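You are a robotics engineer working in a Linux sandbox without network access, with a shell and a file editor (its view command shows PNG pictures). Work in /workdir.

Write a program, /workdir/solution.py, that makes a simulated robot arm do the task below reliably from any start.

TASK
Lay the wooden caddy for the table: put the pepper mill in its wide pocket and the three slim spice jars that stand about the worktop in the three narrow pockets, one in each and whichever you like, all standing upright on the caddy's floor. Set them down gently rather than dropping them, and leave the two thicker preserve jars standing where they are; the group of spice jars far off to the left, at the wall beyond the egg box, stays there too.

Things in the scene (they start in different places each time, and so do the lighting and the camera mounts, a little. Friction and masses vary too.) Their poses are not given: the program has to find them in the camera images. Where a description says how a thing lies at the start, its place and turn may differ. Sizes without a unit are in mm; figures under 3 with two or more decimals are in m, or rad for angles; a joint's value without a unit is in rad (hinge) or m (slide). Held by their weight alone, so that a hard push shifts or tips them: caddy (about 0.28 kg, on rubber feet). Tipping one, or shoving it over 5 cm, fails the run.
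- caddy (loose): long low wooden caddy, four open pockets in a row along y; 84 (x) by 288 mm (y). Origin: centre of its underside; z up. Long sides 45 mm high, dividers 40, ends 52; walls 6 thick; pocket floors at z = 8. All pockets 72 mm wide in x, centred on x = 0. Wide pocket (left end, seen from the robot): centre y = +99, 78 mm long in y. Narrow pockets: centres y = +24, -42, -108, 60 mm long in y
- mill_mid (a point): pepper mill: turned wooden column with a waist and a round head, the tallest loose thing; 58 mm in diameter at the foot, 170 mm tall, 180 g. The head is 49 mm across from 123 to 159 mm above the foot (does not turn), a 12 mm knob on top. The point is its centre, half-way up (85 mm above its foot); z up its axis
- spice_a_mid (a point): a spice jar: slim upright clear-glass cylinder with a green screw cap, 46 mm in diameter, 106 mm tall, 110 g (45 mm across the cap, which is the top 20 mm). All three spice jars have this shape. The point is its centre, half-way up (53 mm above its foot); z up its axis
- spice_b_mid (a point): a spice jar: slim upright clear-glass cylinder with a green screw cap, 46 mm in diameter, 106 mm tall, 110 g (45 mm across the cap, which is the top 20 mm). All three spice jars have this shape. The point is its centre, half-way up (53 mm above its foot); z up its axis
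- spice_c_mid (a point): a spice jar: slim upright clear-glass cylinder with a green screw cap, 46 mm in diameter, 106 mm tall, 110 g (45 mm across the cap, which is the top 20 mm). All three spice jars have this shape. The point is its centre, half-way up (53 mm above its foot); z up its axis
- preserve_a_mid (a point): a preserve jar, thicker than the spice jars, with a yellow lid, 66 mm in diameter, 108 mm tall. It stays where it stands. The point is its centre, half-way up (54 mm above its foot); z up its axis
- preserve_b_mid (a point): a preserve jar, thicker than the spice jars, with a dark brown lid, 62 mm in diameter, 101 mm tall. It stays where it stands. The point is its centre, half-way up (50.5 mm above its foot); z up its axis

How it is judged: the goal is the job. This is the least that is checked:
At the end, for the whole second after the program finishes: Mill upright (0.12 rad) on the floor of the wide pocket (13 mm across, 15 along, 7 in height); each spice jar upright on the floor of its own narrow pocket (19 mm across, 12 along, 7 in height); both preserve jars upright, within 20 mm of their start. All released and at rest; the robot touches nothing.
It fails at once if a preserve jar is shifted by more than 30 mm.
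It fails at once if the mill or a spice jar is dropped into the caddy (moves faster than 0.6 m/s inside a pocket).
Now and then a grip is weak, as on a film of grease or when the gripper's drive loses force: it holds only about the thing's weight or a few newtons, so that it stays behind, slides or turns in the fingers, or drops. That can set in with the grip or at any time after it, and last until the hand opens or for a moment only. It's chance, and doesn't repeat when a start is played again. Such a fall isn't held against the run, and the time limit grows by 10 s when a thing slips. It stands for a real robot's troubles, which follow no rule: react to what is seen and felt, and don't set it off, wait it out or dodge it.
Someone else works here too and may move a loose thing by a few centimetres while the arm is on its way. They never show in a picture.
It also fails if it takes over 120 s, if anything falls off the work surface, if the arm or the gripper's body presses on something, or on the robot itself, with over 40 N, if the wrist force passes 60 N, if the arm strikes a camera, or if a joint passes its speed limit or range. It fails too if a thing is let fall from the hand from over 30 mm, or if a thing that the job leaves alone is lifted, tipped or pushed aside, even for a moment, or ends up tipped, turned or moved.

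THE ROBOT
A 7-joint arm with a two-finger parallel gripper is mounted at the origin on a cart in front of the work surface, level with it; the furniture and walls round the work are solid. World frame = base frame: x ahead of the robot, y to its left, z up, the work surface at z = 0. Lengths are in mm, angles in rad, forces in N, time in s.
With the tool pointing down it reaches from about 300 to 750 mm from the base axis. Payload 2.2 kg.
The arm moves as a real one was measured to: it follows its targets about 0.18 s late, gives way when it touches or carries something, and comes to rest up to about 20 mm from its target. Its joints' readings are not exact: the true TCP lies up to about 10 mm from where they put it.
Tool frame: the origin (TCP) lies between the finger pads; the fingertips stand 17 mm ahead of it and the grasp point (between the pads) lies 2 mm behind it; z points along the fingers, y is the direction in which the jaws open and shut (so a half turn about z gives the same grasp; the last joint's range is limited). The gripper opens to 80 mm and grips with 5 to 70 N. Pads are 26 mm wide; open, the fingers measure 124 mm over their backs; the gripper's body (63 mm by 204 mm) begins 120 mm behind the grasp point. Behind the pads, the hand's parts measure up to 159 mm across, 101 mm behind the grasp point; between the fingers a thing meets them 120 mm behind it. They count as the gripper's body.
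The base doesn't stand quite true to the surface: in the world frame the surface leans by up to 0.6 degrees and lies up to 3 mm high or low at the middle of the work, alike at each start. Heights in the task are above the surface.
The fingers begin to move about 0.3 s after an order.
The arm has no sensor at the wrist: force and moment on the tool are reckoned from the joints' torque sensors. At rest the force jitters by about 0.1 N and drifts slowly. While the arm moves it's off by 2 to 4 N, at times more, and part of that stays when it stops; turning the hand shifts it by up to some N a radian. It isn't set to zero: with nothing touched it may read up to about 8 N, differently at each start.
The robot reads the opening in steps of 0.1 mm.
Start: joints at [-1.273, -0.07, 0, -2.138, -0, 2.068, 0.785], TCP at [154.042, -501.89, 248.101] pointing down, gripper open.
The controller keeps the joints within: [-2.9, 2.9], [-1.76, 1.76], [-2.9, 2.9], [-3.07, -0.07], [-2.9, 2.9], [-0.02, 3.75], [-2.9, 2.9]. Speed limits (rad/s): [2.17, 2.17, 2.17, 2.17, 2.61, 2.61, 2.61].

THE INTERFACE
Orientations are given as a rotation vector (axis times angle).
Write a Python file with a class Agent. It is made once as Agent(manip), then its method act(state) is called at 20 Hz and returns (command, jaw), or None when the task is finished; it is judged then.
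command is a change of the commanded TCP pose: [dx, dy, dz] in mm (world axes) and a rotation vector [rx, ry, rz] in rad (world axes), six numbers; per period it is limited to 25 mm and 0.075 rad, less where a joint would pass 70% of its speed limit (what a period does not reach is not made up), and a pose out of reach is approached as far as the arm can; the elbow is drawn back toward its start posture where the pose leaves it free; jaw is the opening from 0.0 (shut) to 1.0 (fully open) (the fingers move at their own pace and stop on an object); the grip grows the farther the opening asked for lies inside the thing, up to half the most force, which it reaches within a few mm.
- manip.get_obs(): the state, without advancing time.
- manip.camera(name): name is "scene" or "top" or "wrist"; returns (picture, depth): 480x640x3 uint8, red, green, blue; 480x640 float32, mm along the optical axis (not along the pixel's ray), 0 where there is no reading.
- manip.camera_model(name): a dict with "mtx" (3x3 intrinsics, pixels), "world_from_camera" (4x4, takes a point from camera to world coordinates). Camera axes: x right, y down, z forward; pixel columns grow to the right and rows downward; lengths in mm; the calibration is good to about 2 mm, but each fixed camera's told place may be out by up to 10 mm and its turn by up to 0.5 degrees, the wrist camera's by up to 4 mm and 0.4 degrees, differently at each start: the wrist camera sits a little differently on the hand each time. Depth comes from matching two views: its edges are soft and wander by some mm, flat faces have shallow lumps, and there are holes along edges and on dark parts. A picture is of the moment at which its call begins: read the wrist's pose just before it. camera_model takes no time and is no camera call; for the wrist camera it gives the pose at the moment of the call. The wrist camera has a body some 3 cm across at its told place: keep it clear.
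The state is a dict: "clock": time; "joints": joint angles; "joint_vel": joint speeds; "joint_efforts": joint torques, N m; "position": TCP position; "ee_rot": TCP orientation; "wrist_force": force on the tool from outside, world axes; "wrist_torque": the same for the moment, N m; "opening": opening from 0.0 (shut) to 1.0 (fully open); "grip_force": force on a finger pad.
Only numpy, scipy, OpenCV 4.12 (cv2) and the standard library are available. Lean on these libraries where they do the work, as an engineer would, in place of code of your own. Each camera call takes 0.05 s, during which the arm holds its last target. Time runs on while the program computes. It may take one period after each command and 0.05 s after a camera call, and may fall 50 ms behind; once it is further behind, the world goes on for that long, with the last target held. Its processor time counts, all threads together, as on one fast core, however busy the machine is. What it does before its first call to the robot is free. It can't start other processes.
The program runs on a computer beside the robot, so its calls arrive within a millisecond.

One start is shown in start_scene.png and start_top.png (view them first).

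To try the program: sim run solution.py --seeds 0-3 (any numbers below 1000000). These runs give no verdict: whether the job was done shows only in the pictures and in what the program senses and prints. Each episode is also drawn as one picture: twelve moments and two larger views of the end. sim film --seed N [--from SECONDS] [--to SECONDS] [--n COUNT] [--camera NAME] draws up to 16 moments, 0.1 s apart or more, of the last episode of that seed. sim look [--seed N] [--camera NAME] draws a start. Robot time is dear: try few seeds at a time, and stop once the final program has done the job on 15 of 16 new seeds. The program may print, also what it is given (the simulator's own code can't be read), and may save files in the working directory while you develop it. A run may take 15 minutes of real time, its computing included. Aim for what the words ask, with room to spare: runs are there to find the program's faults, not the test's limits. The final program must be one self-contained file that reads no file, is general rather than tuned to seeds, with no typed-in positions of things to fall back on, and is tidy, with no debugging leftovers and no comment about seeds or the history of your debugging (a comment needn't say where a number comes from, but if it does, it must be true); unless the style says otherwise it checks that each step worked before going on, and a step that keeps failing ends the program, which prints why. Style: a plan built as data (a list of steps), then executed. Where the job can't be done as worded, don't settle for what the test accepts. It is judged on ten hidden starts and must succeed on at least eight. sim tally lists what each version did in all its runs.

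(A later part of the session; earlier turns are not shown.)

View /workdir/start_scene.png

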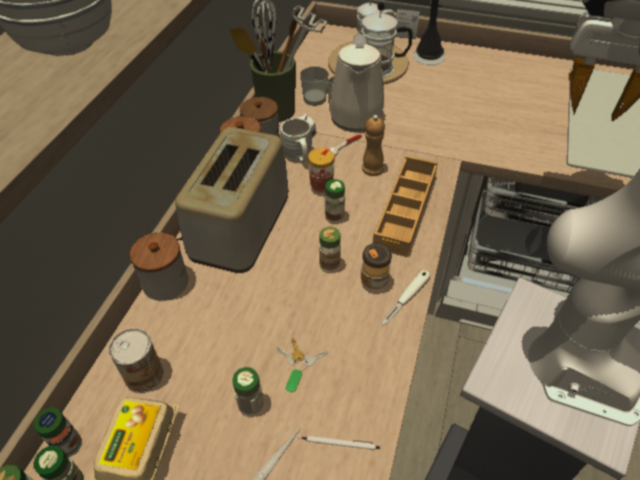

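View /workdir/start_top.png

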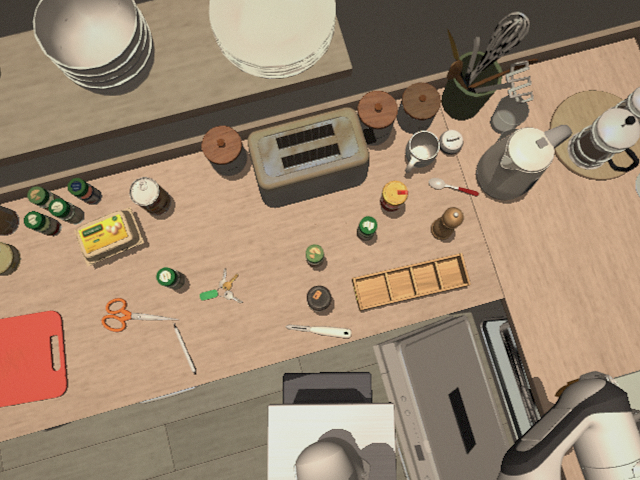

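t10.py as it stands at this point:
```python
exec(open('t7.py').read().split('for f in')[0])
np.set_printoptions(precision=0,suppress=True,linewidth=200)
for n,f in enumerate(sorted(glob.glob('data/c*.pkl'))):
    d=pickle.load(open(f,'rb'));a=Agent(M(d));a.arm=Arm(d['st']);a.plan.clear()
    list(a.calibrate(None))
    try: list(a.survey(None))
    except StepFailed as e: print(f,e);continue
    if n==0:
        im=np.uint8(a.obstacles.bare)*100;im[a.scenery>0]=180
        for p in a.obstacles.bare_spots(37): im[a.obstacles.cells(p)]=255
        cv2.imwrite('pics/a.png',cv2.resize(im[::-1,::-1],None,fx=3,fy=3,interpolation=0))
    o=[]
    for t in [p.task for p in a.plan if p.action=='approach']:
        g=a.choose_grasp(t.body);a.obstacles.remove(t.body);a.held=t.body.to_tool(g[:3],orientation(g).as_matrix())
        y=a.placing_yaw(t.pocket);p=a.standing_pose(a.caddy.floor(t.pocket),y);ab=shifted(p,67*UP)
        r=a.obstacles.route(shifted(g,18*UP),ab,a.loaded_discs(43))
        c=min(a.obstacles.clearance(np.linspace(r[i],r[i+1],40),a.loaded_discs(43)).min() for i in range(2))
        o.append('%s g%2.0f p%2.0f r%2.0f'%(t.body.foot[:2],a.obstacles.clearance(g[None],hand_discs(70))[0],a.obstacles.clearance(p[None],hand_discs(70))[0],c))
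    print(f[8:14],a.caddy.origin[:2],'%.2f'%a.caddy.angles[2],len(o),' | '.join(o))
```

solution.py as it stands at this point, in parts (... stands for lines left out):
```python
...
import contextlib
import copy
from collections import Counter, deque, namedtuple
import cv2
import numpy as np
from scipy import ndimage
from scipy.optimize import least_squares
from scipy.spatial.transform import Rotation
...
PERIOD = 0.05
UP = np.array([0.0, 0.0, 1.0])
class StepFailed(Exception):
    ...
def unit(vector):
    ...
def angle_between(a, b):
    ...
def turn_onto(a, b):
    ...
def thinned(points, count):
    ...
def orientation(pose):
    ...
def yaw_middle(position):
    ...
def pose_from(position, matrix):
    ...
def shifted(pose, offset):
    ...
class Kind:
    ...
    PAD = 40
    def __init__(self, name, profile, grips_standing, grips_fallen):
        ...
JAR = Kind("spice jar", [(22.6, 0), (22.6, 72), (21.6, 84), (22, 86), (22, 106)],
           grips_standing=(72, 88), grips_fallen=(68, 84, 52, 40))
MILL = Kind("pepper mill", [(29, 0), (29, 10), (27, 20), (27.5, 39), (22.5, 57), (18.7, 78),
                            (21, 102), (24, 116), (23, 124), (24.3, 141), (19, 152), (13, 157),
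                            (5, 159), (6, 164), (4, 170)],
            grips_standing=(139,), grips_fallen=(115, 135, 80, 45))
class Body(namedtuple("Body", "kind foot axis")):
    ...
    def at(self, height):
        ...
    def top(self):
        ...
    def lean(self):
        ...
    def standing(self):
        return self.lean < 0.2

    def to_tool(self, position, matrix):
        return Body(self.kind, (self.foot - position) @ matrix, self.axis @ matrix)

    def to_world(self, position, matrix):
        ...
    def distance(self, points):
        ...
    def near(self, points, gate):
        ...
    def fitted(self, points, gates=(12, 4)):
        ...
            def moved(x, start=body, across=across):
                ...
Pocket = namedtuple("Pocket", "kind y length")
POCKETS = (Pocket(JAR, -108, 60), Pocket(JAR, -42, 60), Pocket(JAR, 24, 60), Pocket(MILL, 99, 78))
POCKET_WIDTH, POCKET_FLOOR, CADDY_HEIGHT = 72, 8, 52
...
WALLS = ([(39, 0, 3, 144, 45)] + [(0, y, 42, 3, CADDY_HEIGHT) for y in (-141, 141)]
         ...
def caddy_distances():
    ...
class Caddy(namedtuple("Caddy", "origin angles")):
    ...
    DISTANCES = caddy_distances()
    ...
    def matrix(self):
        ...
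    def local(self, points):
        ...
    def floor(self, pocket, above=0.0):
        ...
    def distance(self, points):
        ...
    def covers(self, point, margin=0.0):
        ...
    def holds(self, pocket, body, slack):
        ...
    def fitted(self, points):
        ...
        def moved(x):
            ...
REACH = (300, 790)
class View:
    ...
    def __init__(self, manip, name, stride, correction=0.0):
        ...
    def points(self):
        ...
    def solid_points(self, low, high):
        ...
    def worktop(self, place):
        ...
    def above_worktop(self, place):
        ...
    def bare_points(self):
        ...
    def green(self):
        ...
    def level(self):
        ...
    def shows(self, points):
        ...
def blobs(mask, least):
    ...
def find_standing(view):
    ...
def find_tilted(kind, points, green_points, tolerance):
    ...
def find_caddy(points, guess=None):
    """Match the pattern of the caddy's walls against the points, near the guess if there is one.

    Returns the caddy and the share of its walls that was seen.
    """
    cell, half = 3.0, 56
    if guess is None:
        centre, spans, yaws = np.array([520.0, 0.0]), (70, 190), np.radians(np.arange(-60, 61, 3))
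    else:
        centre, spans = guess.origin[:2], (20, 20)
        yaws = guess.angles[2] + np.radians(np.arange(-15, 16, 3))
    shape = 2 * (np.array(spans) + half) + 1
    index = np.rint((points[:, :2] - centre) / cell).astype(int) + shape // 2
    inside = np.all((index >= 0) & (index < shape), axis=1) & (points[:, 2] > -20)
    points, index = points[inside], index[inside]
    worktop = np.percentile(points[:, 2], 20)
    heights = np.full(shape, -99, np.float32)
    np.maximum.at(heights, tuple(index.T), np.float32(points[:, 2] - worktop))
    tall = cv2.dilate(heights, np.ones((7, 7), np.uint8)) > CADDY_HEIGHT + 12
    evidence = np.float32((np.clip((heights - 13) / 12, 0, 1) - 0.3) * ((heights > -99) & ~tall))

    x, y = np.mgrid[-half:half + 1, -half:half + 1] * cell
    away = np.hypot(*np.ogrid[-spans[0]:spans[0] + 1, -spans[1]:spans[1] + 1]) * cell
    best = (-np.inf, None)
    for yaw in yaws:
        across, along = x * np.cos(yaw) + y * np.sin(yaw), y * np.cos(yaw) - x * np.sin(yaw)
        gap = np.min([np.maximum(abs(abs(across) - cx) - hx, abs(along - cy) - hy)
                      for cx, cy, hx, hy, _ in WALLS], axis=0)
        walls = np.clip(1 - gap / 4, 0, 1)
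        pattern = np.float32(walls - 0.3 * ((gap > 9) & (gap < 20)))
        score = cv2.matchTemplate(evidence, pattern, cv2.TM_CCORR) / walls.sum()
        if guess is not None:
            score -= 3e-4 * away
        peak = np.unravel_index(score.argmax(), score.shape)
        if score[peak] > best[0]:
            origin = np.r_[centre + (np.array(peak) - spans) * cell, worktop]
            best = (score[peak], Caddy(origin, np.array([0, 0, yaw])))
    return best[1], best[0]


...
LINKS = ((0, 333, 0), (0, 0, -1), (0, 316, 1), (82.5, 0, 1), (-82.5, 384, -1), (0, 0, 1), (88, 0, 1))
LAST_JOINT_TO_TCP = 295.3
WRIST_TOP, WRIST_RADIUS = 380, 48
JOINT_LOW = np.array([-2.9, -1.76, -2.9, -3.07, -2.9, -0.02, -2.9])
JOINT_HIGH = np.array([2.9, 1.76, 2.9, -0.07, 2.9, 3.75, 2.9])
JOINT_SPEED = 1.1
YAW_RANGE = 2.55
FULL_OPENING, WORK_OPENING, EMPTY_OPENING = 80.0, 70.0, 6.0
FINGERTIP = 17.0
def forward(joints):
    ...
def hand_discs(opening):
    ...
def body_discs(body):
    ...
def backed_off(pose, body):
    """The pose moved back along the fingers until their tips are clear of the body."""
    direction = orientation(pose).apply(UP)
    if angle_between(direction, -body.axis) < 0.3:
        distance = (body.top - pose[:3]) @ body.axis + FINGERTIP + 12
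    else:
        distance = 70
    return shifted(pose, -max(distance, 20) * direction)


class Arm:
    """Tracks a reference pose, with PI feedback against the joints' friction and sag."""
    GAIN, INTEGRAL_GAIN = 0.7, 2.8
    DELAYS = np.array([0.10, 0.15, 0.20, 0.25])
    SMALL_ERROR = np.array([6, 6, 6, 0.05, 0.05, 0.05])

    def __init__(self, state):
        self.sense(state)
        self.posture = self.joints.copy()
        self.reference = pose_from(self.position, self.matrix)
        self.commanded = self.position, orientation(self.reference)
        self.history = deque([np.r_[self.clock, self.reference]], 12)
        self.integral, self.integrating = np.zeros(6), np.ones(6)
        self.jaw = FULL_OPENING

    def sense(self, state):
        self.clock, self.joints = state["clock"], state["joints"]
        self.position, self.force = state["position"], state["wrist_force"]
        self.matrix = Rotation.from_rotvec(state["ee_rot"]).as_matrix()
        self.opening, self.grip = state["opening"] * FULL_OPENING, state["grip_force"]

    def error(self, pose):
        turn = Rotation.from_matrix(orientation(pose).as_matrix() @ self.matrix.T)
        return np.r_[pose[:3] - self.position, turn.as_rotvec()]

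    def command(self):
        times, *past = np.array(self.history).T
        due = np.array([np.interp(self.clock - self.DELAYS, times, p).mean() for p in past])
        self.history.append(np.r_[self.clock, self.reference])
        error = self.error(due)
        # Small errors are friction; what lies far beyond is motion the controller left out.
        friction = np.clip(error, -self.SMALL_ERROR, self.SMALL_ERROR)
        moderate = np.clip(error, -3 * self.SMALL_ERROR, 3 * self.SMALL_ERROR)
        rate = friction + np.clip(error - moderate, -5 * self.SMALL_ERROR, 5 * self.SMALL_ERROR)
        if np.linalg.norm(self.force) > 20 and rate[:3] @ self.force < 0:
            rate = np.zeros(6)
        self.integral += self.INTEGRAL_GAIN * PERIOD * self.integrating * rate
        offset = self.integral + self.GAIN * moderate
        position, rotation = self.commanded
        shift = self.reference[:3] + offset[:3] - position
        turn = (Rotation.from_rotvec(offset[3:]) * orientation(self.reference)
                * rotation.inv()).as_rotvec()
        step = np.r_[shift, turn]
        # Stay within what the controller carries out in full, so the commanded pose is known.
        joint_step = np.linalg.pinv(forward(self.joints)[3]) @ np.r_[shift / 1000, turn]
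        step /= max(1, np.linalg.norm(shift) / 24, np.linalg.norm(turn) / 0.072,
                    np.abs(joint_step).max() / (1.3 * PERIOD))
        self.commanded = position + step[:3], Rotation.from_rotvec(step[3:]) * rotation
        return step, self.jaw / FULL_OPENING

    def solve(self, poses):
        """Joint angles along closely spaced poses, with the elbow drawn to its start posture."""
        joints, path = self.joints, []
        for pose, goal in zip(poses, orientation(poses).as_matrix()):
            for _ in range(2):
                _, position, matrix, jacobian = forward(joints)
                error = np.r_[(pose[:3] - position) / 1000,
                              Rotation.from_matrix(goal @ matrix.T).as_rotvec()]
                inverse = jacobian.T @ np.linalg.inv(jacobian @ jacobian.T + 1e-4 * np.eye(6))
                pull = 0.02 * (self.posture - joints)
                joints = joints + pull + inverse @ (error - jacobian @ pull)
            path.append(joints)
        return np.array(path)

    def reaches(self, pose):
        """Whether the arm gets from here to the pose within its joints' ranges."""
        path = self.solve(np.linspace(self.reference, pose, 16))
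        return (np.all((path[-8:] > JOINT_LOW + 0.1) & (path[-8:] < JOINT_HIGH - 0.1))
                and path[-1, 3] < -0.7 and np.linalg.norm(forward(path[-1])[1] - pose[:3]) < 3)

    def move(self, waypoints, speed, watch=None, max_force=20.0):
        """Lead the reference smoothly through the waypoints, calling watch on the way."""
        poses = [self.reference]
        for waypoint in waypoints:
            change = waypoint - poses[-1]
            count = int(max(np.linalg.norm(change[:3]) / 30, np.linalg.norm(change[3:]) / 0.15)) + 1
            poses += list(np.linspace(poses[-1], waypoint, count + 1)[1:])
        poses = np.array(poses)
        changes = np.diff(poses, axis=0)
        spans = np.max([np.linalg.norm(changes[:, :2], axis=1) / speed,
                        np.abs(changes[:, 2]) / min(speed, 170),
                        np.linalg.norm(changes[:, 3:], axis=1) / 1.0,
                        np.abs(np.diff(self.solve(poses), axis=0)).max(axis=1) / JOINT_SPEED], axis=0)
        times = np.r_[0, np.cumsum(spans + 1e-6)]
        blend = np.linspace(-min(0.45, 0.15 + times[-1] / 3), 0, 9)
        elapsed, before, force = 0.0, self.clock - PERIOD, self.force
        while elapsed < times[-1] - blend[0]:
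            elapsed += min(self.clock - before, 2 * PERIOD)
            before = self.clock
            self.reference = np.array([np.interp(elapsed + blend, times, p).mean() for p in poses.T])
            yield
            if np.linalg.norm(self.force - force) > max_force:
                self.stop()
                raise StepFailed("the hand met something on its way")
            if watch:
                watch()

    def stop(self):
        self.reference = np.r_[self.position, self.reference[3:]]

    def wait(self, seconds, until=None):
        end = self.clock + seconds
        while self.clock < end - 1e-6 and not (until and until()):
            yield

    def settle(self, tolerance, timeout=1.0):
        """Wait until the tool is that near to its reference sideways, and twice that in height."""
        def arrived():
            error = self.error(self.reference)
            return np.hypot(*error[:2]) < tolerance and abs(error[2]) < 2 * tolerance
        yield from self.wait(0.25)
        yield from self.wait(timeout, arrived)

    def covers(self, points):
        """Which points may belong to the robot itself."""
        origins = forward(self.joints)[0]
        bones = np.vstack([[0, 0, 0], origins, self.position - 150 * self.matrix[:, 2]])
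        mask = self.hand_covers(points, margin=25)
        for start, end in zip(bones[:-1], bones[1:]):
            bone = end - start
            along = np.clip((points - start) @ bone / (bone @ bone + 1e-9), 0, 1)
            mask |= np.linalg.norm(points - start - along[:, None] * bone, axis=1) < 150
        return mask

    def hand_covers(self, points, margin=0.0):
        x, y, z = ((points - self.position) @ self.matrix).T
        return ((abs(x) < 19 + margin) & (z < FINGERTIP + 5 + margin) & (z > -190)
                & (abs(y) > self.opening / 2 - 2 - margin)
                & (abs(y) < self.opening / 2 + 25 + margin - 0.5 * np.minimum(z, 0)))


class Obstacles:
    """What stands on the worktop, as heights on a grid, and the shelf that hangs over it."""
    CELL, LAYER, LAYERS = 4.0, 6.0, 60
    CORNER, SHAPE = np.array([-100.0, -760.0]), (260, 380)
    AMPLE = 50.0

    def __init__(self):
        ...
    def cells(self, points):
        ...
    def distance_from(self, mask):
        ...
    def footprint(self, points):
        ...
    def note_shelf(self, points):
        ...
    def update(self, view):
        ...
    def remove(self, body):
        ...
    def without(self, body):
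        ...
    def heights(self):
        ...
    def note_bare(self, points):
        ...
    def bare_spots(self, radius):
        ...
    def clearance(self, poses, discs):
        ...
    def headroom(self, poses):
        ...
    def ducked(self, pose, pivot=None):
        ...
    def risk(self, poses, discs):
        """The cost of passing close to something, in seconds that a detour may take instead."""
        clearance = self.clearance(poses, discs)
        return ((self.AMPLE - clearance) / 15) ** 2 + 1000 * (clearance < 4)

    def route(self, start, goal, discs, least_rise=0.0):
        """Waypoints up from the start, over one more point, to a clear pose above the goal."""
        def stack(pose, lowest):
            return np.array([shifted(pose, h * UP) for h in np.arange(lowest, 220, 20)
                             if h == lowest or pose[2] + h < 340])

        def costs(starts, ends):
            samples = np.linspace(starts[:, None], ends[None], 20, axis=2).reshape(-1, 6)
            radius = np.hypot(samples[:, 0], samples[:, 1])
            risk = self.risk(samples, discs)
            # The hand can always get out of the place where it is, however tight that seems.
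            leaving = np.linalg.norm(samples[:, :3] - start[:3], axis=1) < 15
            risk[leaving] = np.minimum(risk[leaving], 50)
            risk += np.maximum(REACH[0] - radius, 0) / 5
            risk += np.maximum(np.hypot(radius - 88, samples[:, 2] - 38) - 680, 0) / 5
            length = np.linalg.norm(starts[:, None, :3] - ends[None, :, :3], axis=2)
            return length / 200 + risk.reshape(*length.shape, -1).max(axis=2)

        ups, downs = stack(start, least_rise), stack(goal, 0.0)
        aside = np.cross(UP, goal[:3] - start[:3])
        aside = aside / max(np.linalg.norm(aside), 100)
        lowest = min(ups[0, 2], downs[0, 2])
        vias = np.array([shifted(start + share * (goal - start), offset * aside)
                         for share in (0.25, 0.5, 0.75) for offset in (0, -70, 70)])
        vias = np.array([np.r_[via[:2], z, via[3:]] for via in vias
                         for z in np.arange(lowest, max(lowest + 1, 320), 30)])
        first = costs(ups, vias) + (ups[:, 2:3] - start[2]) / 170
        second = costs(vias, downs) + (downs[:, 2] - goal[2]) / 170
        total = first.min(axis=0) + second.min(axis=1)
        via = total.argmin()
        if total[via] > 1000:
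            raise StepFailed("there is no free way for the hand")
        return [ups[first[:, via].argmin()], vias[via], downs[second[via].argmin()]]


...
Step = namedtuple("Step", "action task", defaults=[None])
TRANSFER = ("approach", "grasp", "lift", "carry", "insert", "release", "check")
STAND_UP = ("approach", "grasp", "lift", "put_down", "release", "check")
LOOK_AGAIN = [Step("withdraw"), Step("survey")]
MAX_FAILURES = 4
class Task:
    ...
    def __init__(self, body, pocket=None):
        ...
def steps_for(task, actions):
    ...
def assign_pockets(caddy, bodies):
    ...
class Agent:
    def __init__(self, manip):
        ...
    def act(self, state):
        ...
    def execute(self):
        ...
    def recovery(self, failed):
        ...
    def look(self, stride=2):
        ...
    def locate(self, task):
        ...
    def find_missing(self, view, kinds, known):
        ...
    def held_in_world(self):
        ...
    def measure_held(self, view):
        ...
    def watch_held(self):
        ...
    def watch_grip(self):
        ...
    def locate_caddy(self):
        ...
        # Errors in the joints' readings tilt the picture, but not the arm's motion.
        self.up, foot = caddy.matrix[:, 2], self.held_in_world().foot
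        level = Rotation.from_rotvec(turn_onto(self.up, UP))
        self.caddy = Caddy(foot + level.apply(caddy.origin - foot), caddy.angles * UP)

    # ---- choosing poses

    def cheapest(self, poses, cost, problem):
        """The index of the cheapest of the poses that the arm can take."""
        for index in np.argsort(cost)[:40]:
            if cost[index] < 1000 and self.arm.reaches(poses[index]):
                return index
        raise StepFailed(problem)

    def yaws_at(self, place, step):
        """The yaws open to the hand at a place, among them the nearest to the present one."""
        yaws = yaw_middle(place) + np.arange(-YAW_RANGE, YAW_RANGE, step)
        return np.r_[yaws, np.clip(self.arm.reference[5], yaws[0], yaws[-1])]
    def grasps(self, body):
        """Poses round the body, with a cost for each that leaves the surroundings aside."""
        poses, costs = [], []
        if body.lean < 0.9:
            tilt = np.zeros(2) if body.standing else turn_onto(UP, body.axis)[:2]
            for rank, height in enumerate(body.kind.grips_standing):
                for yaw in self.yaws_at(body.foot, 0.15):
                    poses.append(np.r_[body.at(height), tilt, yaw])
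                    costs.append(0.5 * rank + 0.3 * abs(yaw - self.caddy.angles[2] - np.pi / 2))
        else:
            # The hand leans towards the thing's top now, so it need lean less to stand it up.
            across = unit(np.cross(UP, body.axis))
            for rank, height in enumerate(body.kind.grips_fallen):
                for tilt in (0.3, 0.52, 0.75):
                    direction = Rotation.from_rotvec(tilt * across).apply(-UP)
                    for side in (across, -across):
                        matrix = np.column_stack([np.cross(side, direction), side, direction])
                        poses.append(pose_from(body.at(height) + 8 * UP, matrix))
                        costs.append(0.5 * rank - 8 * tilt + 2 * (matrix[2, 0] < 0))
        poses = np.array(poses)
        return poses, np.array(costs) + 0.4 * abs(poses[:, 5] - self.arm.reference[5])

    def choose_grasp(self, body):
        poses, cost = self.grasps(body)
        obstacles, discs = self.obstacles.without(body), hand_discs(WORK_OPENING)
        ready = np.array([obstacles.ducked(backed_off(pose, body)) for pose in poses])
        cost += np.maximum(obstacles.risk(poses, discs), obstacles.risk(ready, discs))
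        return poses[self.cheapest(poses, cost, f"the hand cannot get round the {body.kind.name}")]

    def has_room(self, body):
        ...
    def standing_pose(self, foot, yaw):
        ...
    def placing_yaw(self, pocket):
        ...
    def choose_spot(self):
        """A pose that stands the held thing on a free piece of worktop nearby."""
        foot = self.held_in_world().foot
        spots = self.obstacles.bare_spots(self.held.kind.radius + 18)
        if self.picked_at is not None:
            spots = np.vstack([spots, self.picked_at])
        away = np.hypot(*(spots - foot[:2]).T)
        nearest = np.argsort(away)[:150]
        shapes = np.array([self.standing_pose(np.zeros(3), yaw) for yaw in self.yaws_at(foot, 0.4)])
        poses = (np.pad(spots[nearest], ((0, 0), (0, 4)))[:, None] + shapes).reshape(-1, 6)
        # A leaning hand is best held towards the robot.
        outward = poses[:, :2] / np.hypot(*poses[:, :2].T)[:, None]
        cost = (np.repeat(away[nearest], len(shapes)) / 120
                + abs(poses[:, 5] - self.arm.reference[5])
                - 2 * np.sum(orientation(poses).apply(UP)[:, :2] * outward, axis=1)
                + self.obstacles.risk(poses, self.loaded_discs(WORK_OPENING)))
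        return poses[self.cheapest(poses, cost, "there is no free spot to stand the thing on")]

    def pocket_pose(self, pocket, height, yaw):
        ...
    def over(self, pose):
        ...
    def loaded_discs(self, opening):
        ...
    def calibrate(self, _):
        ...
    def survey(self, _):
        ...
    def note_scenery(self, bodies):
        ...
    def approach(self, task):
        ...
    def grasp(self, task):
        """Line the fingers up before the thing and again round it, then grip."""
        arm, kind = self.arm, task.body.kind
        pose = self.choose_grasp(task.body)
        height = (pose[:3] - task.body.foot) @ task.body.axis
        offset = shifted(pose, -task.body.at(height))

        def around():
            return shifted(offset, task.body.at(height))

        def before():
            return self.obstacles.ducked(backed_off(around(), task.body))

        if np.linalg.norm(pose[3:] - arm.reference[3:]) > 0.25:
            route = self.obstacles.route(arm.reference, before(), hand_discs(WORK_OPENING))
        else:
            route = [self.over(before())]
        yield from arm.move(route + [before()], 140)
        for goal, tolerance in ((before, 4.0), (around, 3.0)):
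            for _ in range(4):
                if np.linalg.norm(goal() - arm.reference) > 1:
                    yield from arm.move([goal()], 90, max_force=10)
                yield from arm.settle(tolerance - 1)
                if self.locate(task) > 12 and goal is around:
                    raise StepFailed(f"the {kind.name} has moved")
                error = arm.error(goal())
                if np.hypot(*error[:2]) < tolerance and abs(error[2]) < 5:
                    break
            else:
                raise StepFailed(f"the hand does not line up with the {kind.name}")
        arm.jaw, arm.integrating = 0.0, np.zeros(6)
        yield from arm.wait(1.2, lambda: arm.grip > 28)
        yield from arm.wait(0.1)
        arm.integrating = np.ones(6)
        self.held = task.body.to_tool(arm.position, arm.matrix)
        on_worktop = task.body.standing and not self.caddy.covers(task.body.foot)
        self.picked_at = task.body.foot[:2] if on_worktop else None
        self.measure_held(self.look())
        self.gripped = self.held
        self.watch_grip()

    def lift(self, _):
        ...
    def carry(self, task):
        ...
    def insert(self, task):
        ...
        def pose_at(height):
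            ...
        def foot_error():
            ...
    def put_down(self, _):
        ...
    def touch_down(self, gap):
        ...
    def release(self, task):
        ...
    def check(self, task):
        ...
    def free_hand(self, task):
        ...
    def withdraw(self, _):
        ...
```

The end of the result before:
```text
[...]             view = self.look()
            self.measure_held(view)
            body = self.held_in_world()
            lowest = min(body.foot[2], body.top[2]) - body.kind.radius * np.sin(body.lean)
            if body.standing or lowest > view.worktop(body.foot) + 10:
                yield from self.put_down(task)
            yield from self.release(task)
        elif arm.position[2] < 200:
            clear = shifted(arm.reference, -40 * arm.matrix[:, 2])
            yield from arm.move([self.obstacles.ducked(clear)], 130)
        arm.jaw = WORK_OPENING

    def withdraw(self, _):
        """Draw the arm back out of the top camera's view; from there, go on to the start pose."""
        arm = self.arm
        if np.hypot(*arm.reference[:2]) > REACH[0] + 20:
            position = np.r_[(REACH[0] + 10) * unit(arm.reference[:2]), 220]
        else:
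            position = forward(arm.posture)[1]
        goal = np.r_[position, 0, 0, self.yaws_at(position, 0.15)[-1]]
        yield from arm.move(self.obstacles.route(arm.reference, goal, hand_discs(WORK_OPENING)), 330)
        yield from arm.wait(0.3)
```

```bash
cd /workdir; python3 - <<'E'
s=open('solution.py').read()
def rep(a,b):
    global s
    assert s.count(a)==1,(s.count(a),a)
    s=s.replace(a,b)
rep('''        return self.lean < 0.2
''','''        return self.lean < 0.2

    @property
    def lying(self):
        return self.lean > 0.9
''')
rep("        if body.lean < 0.9:\n","        if not body.lying:\n")
rep('''        pose = self.choose_grasp(task.body)
        height =''','''        if task.pocket and task.body.lying:
            raise StepFailed(f"the {kind.name} has toppled")
        pose = self.choose_grasp(task.body)
        height =''')
rep('''        centre, spans, yaws = np.array([520.0, 0.0]), (70, 190), np.radians(np.arange(-60, 61, 3))
''','''        # All of the ground within reach ahead of the robot.
        centre = np.array([np.mean(REACH), 0.0])
        spans, yaws = (int(np.ptp(REACH) / 2 / cell), 190), np.radians(np.arange(-60, 61, 3))
''')
rep('''    def cheapest(self, poses, cost, problem):
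        """The index of the cheapest of the poses that the arm can take."""
        for index in np.argsort(cost)[:40]:
            if cost[index] < 1000 and self.arm.reaches(poses[index]):
                return index
''','''    def cheapest(self, poses, cost, problem):
        """The cheapest of the poses that is free and that the arm can take."""
        for index in np.argsort(cost)[:40]:
            if cost[index] < Obstacles.BLOCKED / 2 and self.arm.reaches(poses[index]):
                return poses[index]
''')
rep('''poses[self.cheapest(poses, cost, f"the hand cannot get round the {body.kind.name}")]''','''self.cheapest(poses, cost, f"the hand cannot get round the {body.kind.name}")''')
rep('''poses[self.cheapest(poses, cost, "there is no free spot to stand the thing on")]''','''self.cheapest(poses, cost, "there is no free spot to stand the thing on")''')
rep("    AMPLE = 50.0\n","    AMPLE, BLOCKED = 50.0, 1000.0\n")
rep("+ 1000 * (clearance < 4)","+ self.BLOCKED * (clearance < 4)")
rep("if total[via] > 1000:","if total[via] > self.BLOCKED:")
rep('''LINKS = (''','''# Modified Denavit-Hartenberg parameters (a, d, alpha in quarter turns).
LINKS = (''')
open('solution.py','w').write(s)
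E
sed -n '1,/^Step = /p' solution.py | sed -n '195,$p'; OMP_NUM_THREADS=1 python3 t10.py | awk '{print $1,$2,$3,$4,$5,$6}' | tr '\n' ';'
```

```text

    def covers(self, point, margin=0.0):
        return np.all(abs(self.local(point)[:2]) < np.add((42, 144), margin))

    def holds(self, pocket, body, slack):
        """Whether the body stands upright on the floor of that pocket."""
        error = np.abs(self.local(body.foot) - [0, pocket.y, POCKET_FLOOR])
        room = [POCKET_WIDTH / 2 - body.kind.radius, pocket.length / 2 - body.kind.radius, 0]
        return (body.kind is pocket.kind and angle_between(body.axis, self.matrix[:, 2]) < 0.1
                and np.all(error < np.add(room, slack)))

    def fitted(self, points):
        """The caddy moved onto the points, and the share of wall-high points that it explains."""
        local = self.local(points)
        around = (abs(local[:, 0]) < 65) & (abs(local[:, 1]) < 165) & (local[:, 2] < 60)
        walls = thinned(points[around & (local[:, 2] > 20)], 900)
        flats = thinned(points[around & (abs(local[:, 2]) <= 20)], 400)
        if len(walls) < 150:
            return self, 0.0
        used = np.vstack([walls, flats])

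        def moved(x):
            return Caddy(self.origin + x[:3], self.angles + x[3:] / 100)

        x = np.zeros(6)
        for scale in (3.0, 1.0):
            x = least_squares(lambda x: np.r_[moved(x).distance(used), x[3:5]], x,
                              loss="cauchy", f_scale=scale, ftol=1e-3, max_nfev=15).x
        return moved(x), np.mean(np.abs(moved(x).distance(walls)) < 2.5)


# ---------------------------------------------------------------------------------- seeing

REACH = (300, 790)


class View:
    """One picture as a cloud of world points."""

    def __init__(self, manip, name, stride, correction=0.0):
        model = manip.camera_model(name)
        picture, depth = manip.camera(name)
        self.intrinsics = model["mtx"] / [[stride], [stride], [1]]
        self.matrix = model["world_from_camera"][:3, :3]
        self.position = model["world_from_camera"][:3, 3] + correction
        # Soft depth edges give points in mid-air, so pixels on a steep step are left out.
        box = np.ones((3, 3), np.uint8)
        step = cv2.dilate(depth, box) - cv2.erode(np.where(depth > 0, depth, np.float32(1e5)), box)
        self.valid = ((depth > 0) & (step < 3 + 0.025 * depth))[::stride, ::stride]
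        self.depth, self.picture = depth[::stride, ::stride], picture[::stride, ::stride]
        rows, columns = np.indices(self.depth.shape)
        rays = np.stack([columns, rows, np.ones_like(rows)], -1).reshape(-1, 3)
        rays = rays @ (self.matrix @ np.linalg.inv(self.intrinsics)).T
        self.cloud = rays.reshape(*self.depth.shape, 3) * self.depth[..., None] + self.position

    @property
    def points(self):
        return self.cloud[self.valid]

    def solid_points(self, low, high):
        """The points between two heights, without stray ones that fill too little of their voxel."""
        mask = self.valid & (self.cloud[..., 2] > low) & (self.cloud[..., 2] < high)
        points, size = self.cloud[mask], 8.0
        voxels = np.floor(points / size).astype(np.int64) @ [1, 1 << 16, 1 << 32]
        _, voxel, counts = np.unique(voxels, return_inverse=True, return_counts=True)
        full = (size * self.intrinsics[0, 0] / self.depth[mask]) ** 2
        return points[counts[voxel] > np.maximum(0.1 * full, 2)]

    def worktop(self, place):
        """The height of the worktop around a place."""
        points = self.points
        points = points[(abs(points[:, 2]) < 25) & (np.hypot(*(points - place)[:, :2].T) < 130)]
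        return np.percentile(points[:, 2], 35) if len(points) > 50 else 0.0

    def above_worktop(self, place):
        points = self.points
        return points[points[:, 2] > self.worktop(place) + 14]

    def bare_points(self):
        """The points of the worktop on which nothing lies, be it ever so flat."""
        picture = np.ascontiguousarray(self.picture)
        plain = cv2.absdiff(picture, cv2.medianBlur(picture, 21)).max(axis=2) < 28
        return self.cloud[self.valid & plain & (abs(self.cloud[..., 2]) < 9)]

    def green(self):
        hsv = cv2.cvtColor(np.ascontiguousarray(self.picture), cv2.COLOR_RGB2HSV)
        return cv2.inRange(hsv, (35, 60, 12), (95, 255, 255)) > 0

    def level(self):
        """Shift the points up or down so that the worktop lies at z = 0."""
        points = thinned(self.points, 40000)
        points = points[(abs(points[:, 2]) < 35) & (np.hypot(*points[:, :2].T) < REACH[1])]
        plane = least_squares(lambda c: points[:, :2] @ c[:2] / 500 + c[2] - points[:, 2],
                              [0, 0, np.median(points[:, 2])], loss="cauchy", f_scale=3).x
        self.cloud[..., 2] -= self.cloud[..., :2] @ plane[:2] / 500 + plane[2]

    def shows(self, points):
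        """Which of the points are in the picture and not hidden behind something."""
        pixels = (points - self.position) @ self.matrix @ self.intrinsics.T
        depth = np.maximum(pixels[:, 2], 1e-3)
        cells = (pixels[:, 1::-1] / depth[:, None]).T
        nearest = cv2.morphologyEx(np.ascontiguousarray(self.depth), cv2.MORPH_CLOSE,
                                   np.ones((5, 5), np.uint8))
        seen = ndimage.map_coordinates(nearest, cells, order=0, cval=0.0)
        return (pixels[:, 2] > 30) & (seen > 0) & (depth < seen + 20)


def blobs(mask, least):
    """The connected parts of a mask with at least that many pixels, as index arrays."""
    count, labels, stats, _ = cv2.connectedComponentsWithStats(mask.astype(np.uint8))
    return [np.nonzero(labels == i) for i in range(1, count) if stats[i, cv2.CC_STAT_AREA] >= least]


def find_standing(view):
    """The upright spice jars and the mill within reach, known by the height and size of the top."""
    found, green, height = [], view.green(), view.cloud[..., 2]
    for kind, low, high in ((JAR, 88, 135), (MILL, 137, 400)):
        for blob in blobs(view.valid & (height > low) & (height < high), 40):
            points = view.cloud[blob]
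            centre, radius = cv2.minEnclosingCircle(np.float32(points[:, :2]))
            top = np.percentile(points[:, 2], 85)
            if not (13 < radius < 30 and REACH[0] < np.hypot(*centre) < REACH[1]):
                continue
            if kind is JAR and green[blob].mean() > 0.2 and top > 94:
                found.append(Body(JAR, np.r_[centre, top - JAR.height], UP))
            elif kind is MILL and 146 < top < 190:
                found.append(Body(MILL, np.r_[centre, top - 160], UP))
    return found


def find_tilted(kind, points, green_points, tolerance):
    """The body, leaning or lying, that best explains a heap of points, and the share explained."""
    sample = thinned(points, 400)
    axes = [np.array([np.sin(lean) * np.cos(way), np.sin(lean) * np.sin(way), np.cos(lean)])
            for lean in (0.4, 0.8, 1.25, 1.57, 1.85) for way in np.arange(0, 2 * np.pi, np.pi / 8)]
    guesses = []
    for axis in axes:
        along = sample @ axis
        end = np.percentile(along, 99) - along.mean()
        beneath = -0.75 * kind.radius * (UP - axis[2] * axis)
        guesses.append(Body(kind, sample.mean(axis=0) + beneath + (end - kind.height) * axis, axis))
    guesses.sort(key=lambda body: np.minimum(abs(body.distance(sample)), 12).sum())
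    fits = [fit for fit in (guess.fitted(points, (20, 3 * tolerance)) for guess in guesses[:6]) if fit]
    if not fits:
        return None, 0.0
    body = min(fits, key=lambda body: np.minimum(abs(body.distance(sample)), 3 * tolerance).sum())
    cap = green_points[abs(body.distance(green_points)) < 8]
    if kind is JAR and len(cap) > 5 and np.median((cap - body.foot) @ body.axis) < kind.height / 2:
        body = Body(kind, body.top, -body.axis)
    return body, np.mean(abs(body.distance(sample)) < tolerance)


def find_caddy(points, guess=None):
    """Match the pattern of the caddy's walls against the points, near the guess if there is one.

    Returns the caddy and the share of its walls that was seen.
    """
    cell, half = 3.0, 56
    if guess is None:
        # All of the ground within reach ahead of the robot.
        centre = np.array([np.mean(REACH), 0.0])
        spans, yaws = (int(np.ptp(REACH) / 2 / cell), 190), np.radians(np.arange(-60, 61, 3))
    else:
        centre, spans = guess.origin[:2], (20, 20)
        yaws = guess.angles[2] + np.radians(np.arange(-15, 16, 3))
    shape = 2 * (np.array(spans) + half) + 1
    index = np.rint((points[:, :2] - centre) / cell).astype(int) + shape // 2
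    inside = np.all((index >= 0) & (index < shape), axis=1) & (points[:, 2] > -20)
    points, index = points[inside], index[inside]
    worktop = np.percentile(points[:, 2], 20)
    heights = np.full(shape, -99, np.float32)
    np.maximum.at(heights, tuple(index.T), np.float32(points[:, 2] - worktop))
    tall = cv2.dilate(heights, np.ones((7, 7), np.uint8)) > CADDY_HEIGHT + 12
    evidence = np.float32((np.clip((heights - 13) / 12, 0, 1) - 0.3) * ((heights > -99) & ~tall))

    x, y = np.mgrid[-half:half + 1, -half:half + 1] * cell
    away = np.hypot(*np.ogrid[-spans[0]:spans[0] + 1, -spans[1]:spans[1] + 1]) * cell
    best = (-np.inf, None)
    for yaw in yaws:
        across, along = x * np.cos(yaw) + y * np.sin(yaw), y * np.cos(yaw) - x * np.sin(yaw)
        gap = np.min([np.maximum(abs(abs(across) - cx) - hx, abs(along - cy) - hy)
                      for cx, cy, hx, hy, _ in WALLS], axis=0)
        walls = np.clip(1 - gap / 4, 0, 1)
        pattern = np.float32(walls - 0.3 * ((gap > 9) & (gap < 20)))
        score = cv2.matchTemplate(evidence, pattern, cv2.TM_CCORR) / walls.sum()
        if guess is not None:
            score -= 3e-4 * away
        peak = np.unravel_index(score.argmax(), score.shape)
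        if score[peak] > best[0]:
            origin = np.r_[centre + (np.array(peak) - spans) * cell, worktop]
            best = (score[peak], Caddy(origin, np.array([0, 0, yaw])))
    return best[1], best[0]


# ---------------------------------------------------------------------------------- the robot

# Modified Denavit-Hartenberg parameters (a, d, alpha in quarter turns).
LINKS = ((0, 333, 0), (0, 0, -1), (0, 316, 1), (82.5, 0, 1), (-82.5, 384, -1), (0, 0, 1), (88, 0, 1))
LAST_JOINT_TO_TCP = 295.3
WRIST_TOP, WRIST_RADIUS = 380, 48
JOINT_LOW = np.array([-2.9, -1.76, -2.9, -3.07, -2.9, -0.02, -2.9])
JOINT_HIGH = np.array([2.9, 1.76, 2.9, -0.07, 2.9, 3.75, 2.9])
JOINT_SPEED = 1.1
YAW_RANGE = 2.55
FULL_OPENING, WORK_OPENING, EMPTY_OPENING = 80.0, 70.0, 6.0
FINGERTIP = 17.0


def forward(joints):
    """Places of the joints, and the TCP's position, orientation and Jacobian."""
    frame, origins, axes = np.eye(4), [], []
    for (a, d, quarter), joint in zip(LINKS, joints):
        c, s, ca, sa = np.cos(joint), np.sin(joint), 1 - abs(quarter), quarter
        frame = frame @ np.array([[c, -s, 0, a], [s * ca, c * ca, -sa, -sa * d],
                                  [s * sa, c * sa, ca, ca * d], [0, 0, 0, 1]])
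        origins.append(frame[:3, 3])
        axes.append(frame[:3, 2])
    origins, axes = np.array(origins), np.array(axes)
    position = origins[-1] + LAST_JOINT_TO_TCP * axes[-1]
    matrix = frame[:3, :3] @ Rotation.from_rotvec([0, 0, -np.pi / 4]).as_matrix()
    return origins, position, matrix, np.hstack([np.cross(axes, position - origins) / 1000, axes]).T


def hand_discs(opening):
    """The hand as discs (x, y, z, radius) in the tool frame, each the underside of a part."""
    finger = [(9, FINGERTIP, 15), (16, -25, 15), (24, -55, 16)]
    discs = [(0, side * (opening / 2 + y), z, r) for y, z, r in finger for side in (-1, 1)]
    discs += [(0, y, -98, 32) for y in (-50, 0, 50)] + [(0, y, -122, 36) for y in (-70, 70)]
    return np.array(discs + [(65, 8, -148, 28), (0, 0, -188, 55), (0, 0, -295, 70)], float)


def body_discs(body):
    return np.array([(*body.at(h), body.kind.radius) for h in np.linspace(0, body.kind.height, 3)])


def backed_off(pose, body):
    """The pose moved back along the fingers until their tips are clear of the body."""
    direction = orientation(pose).apply(UP)
    if angle_between(direction, -body.axis) < 0.3:
        distance = (body.top - pose[:3]) @ body.axis + FINGERTIP + 12
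    else:
        distance = 70
    return shifted(pose, -max(distance, 20) * direction)


class Arm:
    """Tracks a reference pose, with PI feedback against the joints' friction and sag."""
    GAIN, INTEGRAL_GAIN = 0.7, 2.8
    DELAYS = np.array([0.10, 0.15, 0.20, 0.25])
    SMALL_ERROR = np.array([6, 6, 6, 0.05, 0.05, 0.05])

    def __init__(self, state):
        self.sense(state)
        self.posture = self.joints.copy()
        self.reference = pose_from(self.position, self.matrix)
        self.commanded = self.position, orientation(self.reference)
        self.history = deque([np.r_[self.clock, self.reference]], 12)
        self.integral, self.integrating = np.zeros(6), np.ones(6)
        self.jaw = FULL_OPENING

    def sense(self, state):
        self.clock, self.joints = state["clock"], state["joints"]
        self.position, self.force = state["position"], state["wrist_force"]
        self.matrix = Rotation.from_rotvec(state["ee_rot"]).as_matrix()
        self.opening, self.grip = state["opening"] * FULL_OPENING, state["grip_force"]

    def error(self, pose):
        turn = Rotation.from_matrix(orientation(pose).as_matrix() @ self.matrix.T)
        return np.r_[pose[:3] - self.position, turn.as_rotvec()]

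    def command(self):
        times, *past = np.array(self.history).T
        due = np.array([np.interp(self.clock - self.DELAYS, times, p).mean() for p in past])
        self.history.append(np.r_[self.clock, self.reference])
        error = self.error(due)
        # Small errors are friction; what lies far beyond is motion the controller left out.
        friction = np.clip(error, -self.SMALL_ERROR, self.SMALL_ERROR)
        moderate = np.clip(error, -3 * self.SMALL_ERROR, 3 * self.SMALL_ERROR)
        rate = friction + np.clip(error - moderate, -5 * self.SMALL_ERROR, 5 * self.SMALL_ERROR)
        if np.linalg.norm(self.force) > 20 and rate[:3] @ self.force < 0:
            rate = np.zeros(6)
        self.integral += self.INTEGRAL_GAIN * PERIOD * self.integrating * rate
        offset = self.integral + self.GAIN * moderate
        position, rotation = self.commanded
        shift = self.reference[:3] + offset[:3] - position
        turn = (Rotation.from_rotvec(offset[3:]) * orientation(self.reference)
                * rotation.inv()).as_rotvec()
        step = np.r_[shift, turn]
        # Stay within what the controller carries out in full, so the commanded pose is known.
        joint_step = np.linalg.pinv(forward(self.joints)[3]) @ np.r_[shift / 1000, turn]
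        step /= max(1, np.linalg.norm(shift) / 24, np.linalg.norm(turn) / 0.072,
                    np.abs(joint_step).max() / (1.3 * PERIOD))
        self.commanded = position + step[:3], Rotation.from_rotvec(step[3:]) * rotation
        return step, self.jaw / FULL_OPENING

    def solve(self, poses):
        """Joint angles along closely spaced poses, with the elbow drawn to its start posture."""
        joints, path = self.joints, []
        for pose, goal in zip(poses, orientation(poses).as_matrix()):
            for _ in range(2):
                _, position, matrix, jacobian = forward(joints)
                error = np.r_[(pose[:3] - position) / 1000,
                              Rotation.from_matrix(goal @ matrix.T).as_rotvec()]
                inverse = jacobian.T @ np.linalg.inv(jacobian @ jacobian.T + 1e-4 * np.eye(6))
                pull = 0.02 * (self.posture - joints)
                joints = joints + pull + inverse @ (error - jacobian @ pull)
            path.append(joints)
        return np.array(path)

    def reaches(self, pose):
        """Whether the arm gets from here to the pose within its joints' ranges."""
        path = self.solve(np.linspace(self.reference, pose, 16))
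        return (np.all((path[-8:] > JOINT_LOW + 0.1) & (path[-8:] < JOINT_HIGH - 0.1))
                and path[-1, 3] < -0.7 and np.linalg.norm(forward(path[-1])[1] - pose[:3]) < 3)

    def move(self, waypoints, speed, watch=None, max_force=20.0):
        """Lead the reference smoothly through the waypoints, calling watch on the way."""
        poses = [self.reference]
        for waypoint in waypoints:
            change = waypoint - poses[-1]
            count = int(max(np.linalg.norm(change[:3]) / 30, np.linalg.norm(change[3:]) / 0.15)) + 1
            poses += list(np.linspace(poses[-1], waypoint, count + 1)[1:])
        poses = np.array(poses)
        changes = np.diff(poses, axis=0)
        spans = np.max([np.linalg.norm(changes[:, :2], axis=1) / speed,
                        np.abs(changes[:, 2]) / min(speed, 170),
                        np.linalg.norm(changes[:, 3:], axis=1) / 1.0,
                        np.abs(np.diff(self.solve(poses), axis=0)).max(axis=1) / JOINT_SPEED], axis=0)
        times = np.r_[0, np.cumsum(spans + 1e-6)]
        blend = np.linspace(-min(0.45, 0.15 + times[-1] / 3), 0, 9)
        elapsed, before, force = 0.0, self.clock - PERIOD, self.force
        while elapsed < times[-1] - blend[0]:
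            elapsed += min(self.clock - before, 2 * PERIOD)
            before = self.clock
            self.reference = np.array([np.interp(elapsed + blend, times, p).mean() for p in poses.T])
            yield
            if np.linalg.norm(self.force - force) > max_force:
                self.stop()
                raise StepFailed("the hand met something on its way")
            if watch:
                watch()

    def stop(self):
        self.reference = np.r_[self.position, self.reference[3:]]

    def wait(self, seconds, until=None):
        end = self.clock + seconds
        while self.clock < end - 1e-6 and not (until and until()):
            yield

    def settle(self, tolerance, timeout=1.0):
        """Wait until the tool is that near to its reference sideways, and twice that in height."""
        def arrived():
            error = self.error(self.reference)
            return np.hypot(*error[:2]) < tolerance and abs(error[2]) < 2 * tolerance
        yield from self.wait(0.25)
        yield from self.wait(timeout, arrived)

    def covers(self, points):
        """Which points may belong to the robot itself."""
        origins = forward(self.joints)[0]
        bones = np.vstack([[0, 0, 0], origins, self.position - 150 * self.matrix[:, 2]])
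        mask = self.hand_covers(points, margin=25)
        for start, end in zip(bones[:-1], bones[1:]):
            bone = end - start
            along = np.clip((points - start) @ bone / (bone @ bone + 1e-9), 0, 1)
            mask |= np.linalg.norm(points - start - along[:, None] * bone, axis=1) < 150
        return mask

    def hand_covers(self, points, margin=0.0):
        x, y, z = ((points - self.position) @ self.matrix).T
        return ((abs(x) < 19 + margin) & (z < FINGERTIP + 5 + margin) & (z > -190)
                & (abs(y) > self.opening / 2 - 2 - margin)
                & (abs(y) < self.opening / 2 + 25 + margin - 0.5 * np.minimum(z, 0)))


class Obstacles:
    """What stands on the worktop, as heights on a grid, and the shelf that hangs over it."""
    CELL, LAYER, LAYERS = 4.0, 6.0, 60
    CORNER, SHAPE = np.array([-100.0, -760.0]), (260, 380)
    AMPLE, BLOCKED = 50.0, 1000.0

    def __init__(self):
        self.points = np.empty((0, 3))
        self.layers = None
        self.shelf, self.shelf_height = np.zeros(self.SHAPE), np.inf
        self.bare = np.zeros(self.SHAPE, bool)

    def cells(self, points):
        index = ((points[..., :2] - self.CORNER) / self.CELL).astype(int)
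        return tuple(np.clip(index[..., i], 0, self.SHAPE[i] - 1) for i in range(2))

    def distance_from(self, mask):
        cells = cv2.distanceTransform((~mask).astype(np.uint8), cv2.DIST_L2, 5)
        return self.CELL * np.minimum(cells, 1000)

    def footprint(self, points):
        mask = np.zeros(self.SHAPE, bool)
        mask[self.cells(points)] = True
        return mask

    def note_shelf(self, points):
        high = points[points[:, 2] > 480]
        if len(high):
            mask = ndimage.binary_opening(self.footprint(high), np.ones((3, 3)))
            self.shelf = self.distance_from(mask)
            self.shelf_height = np.percentile(high[mask[self.cells(high)], 2], 5) - 30

    def update(self, view):
        """Replace what the view shows by its points, and keep what it does not show."""
        points = view.solid_points(18, self.LAYER * self.LAYERS)
        points = np.vstack([self.points[~view.shows(self.points)], points])
        points = points[np.argsort(-points[:, 2])]
        highest = np.unique(np.ravel_multi_index(self.cells(points), self.SHAPE), return_index=True)
        self.points, self.layers = points[highest[1]], None

    def remove(self, body):
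        self.points, self.layers = self.points[body.distance(self.points) > 10], None

    def without(self, body):
        rest = copy.copy(self)
        rest.remove(body)
        return rest

    def heights(self):
        heights = np.zeros(self.SHAPE)
        heights[self.cells(self.points)] = self.points[:, 2]
        return heights

    def note_bare(self, points):
        seen = self.footprint(points)
        self.bare = ndimage.convolve(np.float32(seen), np.ones((3, 3))) > 6

    def bare_spots(self, radius):
        """Places in easy reach with that much bare worktop round them."""
        room = self.distance_from(~self.bare)[::4, ::4]
        spots = self.CORNER + self.CELL * (4 * np.argwhere(room > radius) + 0.5)
        distance = np.hypot(*spots.T)
        return spots[(distance > REACH[0] + 60) & (distance < REACH[1] - 110)]

    def clearance(self, poses, discs):
        """Least distance to an obstacle at each pose, up to AMPLE; height counts double."""
        if self.layers is None:
            heights = self.heights()
            self.layers = np.array([self.distance_from(heights > i * self.LAYER)
                                    for i in range(self.LAYERS + 1)])
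        matrices = orientation(poses).as_matrix()
        centres = poses[:, None, :3] + discs[:, :3] @ matrices.transpose(0, 2, 1)
        tilt = np.hypot(matrices[:, 0, 2], matrices[:, 1, 2])
        bottom = centres[..., 2] - 0.7 * tilt[:, None] * discs[:, 3]
        rows, columns = self.cells(centres)
        least = np.full(len(poses), self.AMPLE)
        for drop in range(0, 25, 6):
            layer = np.clip((bottom - drop) / self.LAYER, 0, self.LAYERS).astype(int)
            aside = np.maximum(self.layers[layer, rows, columns] - discs[:, 3], 0)
            least = np.minimum(least, np.hypot(aside.min(axis=1), 2 * drop))
        return np.minimum(least, 2 * self.headroom(poses))

    def headroom(self, poses):
        """Distance from the top of the wrist to the shelf at each pose."""
        direction = orientation(poses).apply(UP)
        top = poses[:, :3] - WRIST_TOP * direction
        highest = top[:, 2] + WRIST_RADIUS * np.hypot(direction[:, 0], direction[:, 1])
        return np.hypot(np.maximum(self.shelf[self.cells(top)] - WRIST_RADIUS, 0),
                        np.maximum(self.shelf_height - highest, 0))

    def ducked(self, pose, pivot=None):
        """The pose leant towards the robot, about the pivot, as far as the shelf calls for."""
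        pivot = pose[:3] if pivot is None else pivot
        turns = np.outer(np.arange(0, 0.23, 0.015), unit(np.cross(pose[:3], UP)))
        poses = np.hstack([pivot + Rotation.from_rotvec(turns).apply(pose[:3] - pivot),
                           pose[3:] + turns])
        return poses[np.minimum(self.headroom(poses), 18).argmax()]

    def risk(self, poses, discs):
        """The cost of passing close to something, in seconds that a detour may take instead."""
        clearance = self.clearance(poses, discs)
        return ((self.AMPLE - clearance) / 15) ** 2 + self.BLOCKED * (clearance < 4)

    def route(self, start, goal, discs, least_rise=0.0):
        """Waypoints up from the start, over one more point, to a clear pose above the goal."""
        def stack(pose, lowest):
            return np.array([shifted(pose, h * UP) for h in np.arange(lowest, 220, 20)
                             if h == lowest or pose[2] + h < 340])

        def costs(starts, ends):
            samples = np.linspace(starts[:, None], ends[None], 20, axis=2).reshape(-1, 6)
            radius = np.hypot(samples[:, 0], samples[:, 1])
            risk = self.risk(samples, discs)
            # The hand can always get out of the place where it is, however tight that seems.
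            leaving = np.linalg.norm(samples[:, :3] - start[:3], axis=1) < 15
            risk[leaving] = np.minimum(risk[leaving], 50)
            risk += np.maximum(REACH[0] - radius, 0) / 5
            risk += np.maximum(np.hypot(radius - 88, samples[:, 2] - 38) - 680, 0) / 5
            length = np.linalg.norm(starts[:, None, :3] - ends[None, :, :3], axis=2)
            return length / 200 + risk.reshape(*length.shape, -1).max(axis=2)

        ups, downs = stack(start, least_rise), stack(goal, 0.0)
        aside = np.cross(UP, goal[:3] - start[:3])
        aside = aside / max(np.linalg.norm(aside), 100)
        lowest = min(ups[0, 2], downs[0, 2])
        vias = np.array([shifted(start + share * (goal - start), offset * aside)
                         for share in (0.25, 0.5, 0.75) for offset in (0, -70, 70)])
        vias = np.array([np.r_[via[:2], z, via[3:]] for via in vias
                         for z in np.arange(lowest, max(lowest + 1, 320), 30)])
        first = costs(ups, vias) + (ups[:, 2:3] - start[2]) / 170
        second = costs(vias, downs) + (downs[:, 2] - goal[2]) / 170
        total = first.min(axis=0) + second.min(axis=1)
        via = total.argmin()
        if total[via] > self.BLOCKED:
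            raise StepFailed("there is no free way for the hand")
        return [ups[first[:, via].argmin()], vias[via], downs[second[via].argmin()]]


# ---------------------------------------------------------------------------------- the job

Step = namedtuple("Step", "action task", defaults=[None])
351700 [533. 276.] -0.21 4 [521.;336475 [476. 243.] -0.21 4 [601.;346480 [ 467. -198.] 0.21 4;351221 [ 467. -306.] 0.05 4;349457 [467. 198.] -0.21 4 [480.;325335 [ 449. -219.] -0.10 4;312688 [500. 291.] 0.05 4 [419.;318118 [464. 240.] -0.21 4 [584.;319889 [ 497. -333.] -0.05 4;320223 [509. 288.] -0.05 4 [422.;320920 [ 479. -240.] -0.21 4;321808 [ 491. -255.] -0.05 4;323900 [482. 195.] -0.21 4 [596.;324132 [410. 213.] 0.10 4 [484.;324326 [ 524. -246.] 0.16 4;327843 [ 482. -207.] -0.16 4;329526 [509. 177.] -0.05 4 [536.;330872 [545. 261.] -0.21 4 [619.;331664 [548. 225.] -0.16 4 [594.;332349 [ 470. -189.] -0.21 4;332517 [434. 216.] 0.05 4 [552.;337151 [ 509. -267.] -0.10 4;338284 [527. 300.] -0.16 4 [606.;338997 [ 464. -228.] -0.05 4;343113 [ 464. -174.] -0.05 4;343510 [449. 192.] -0.05 4 [;343779 [ 509. -291.] 0.21 4;345433 [ 500. -267.] 0.00 4;345621 [521. 264.] 0.05 4 [454.;347880 [479. 312.] -0.21 4 [454.;348700 [ 437. -258.] 0.05 4;348931 [ 464. -174.] -0.10 4;349811 [ 512. -258.] -0.10 4;350330 [497. 294.] -0.10 4 [553.;355482 [ 437. -330.] 0.00 4;355995 [ 491. -216.] 0.10 4;
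```

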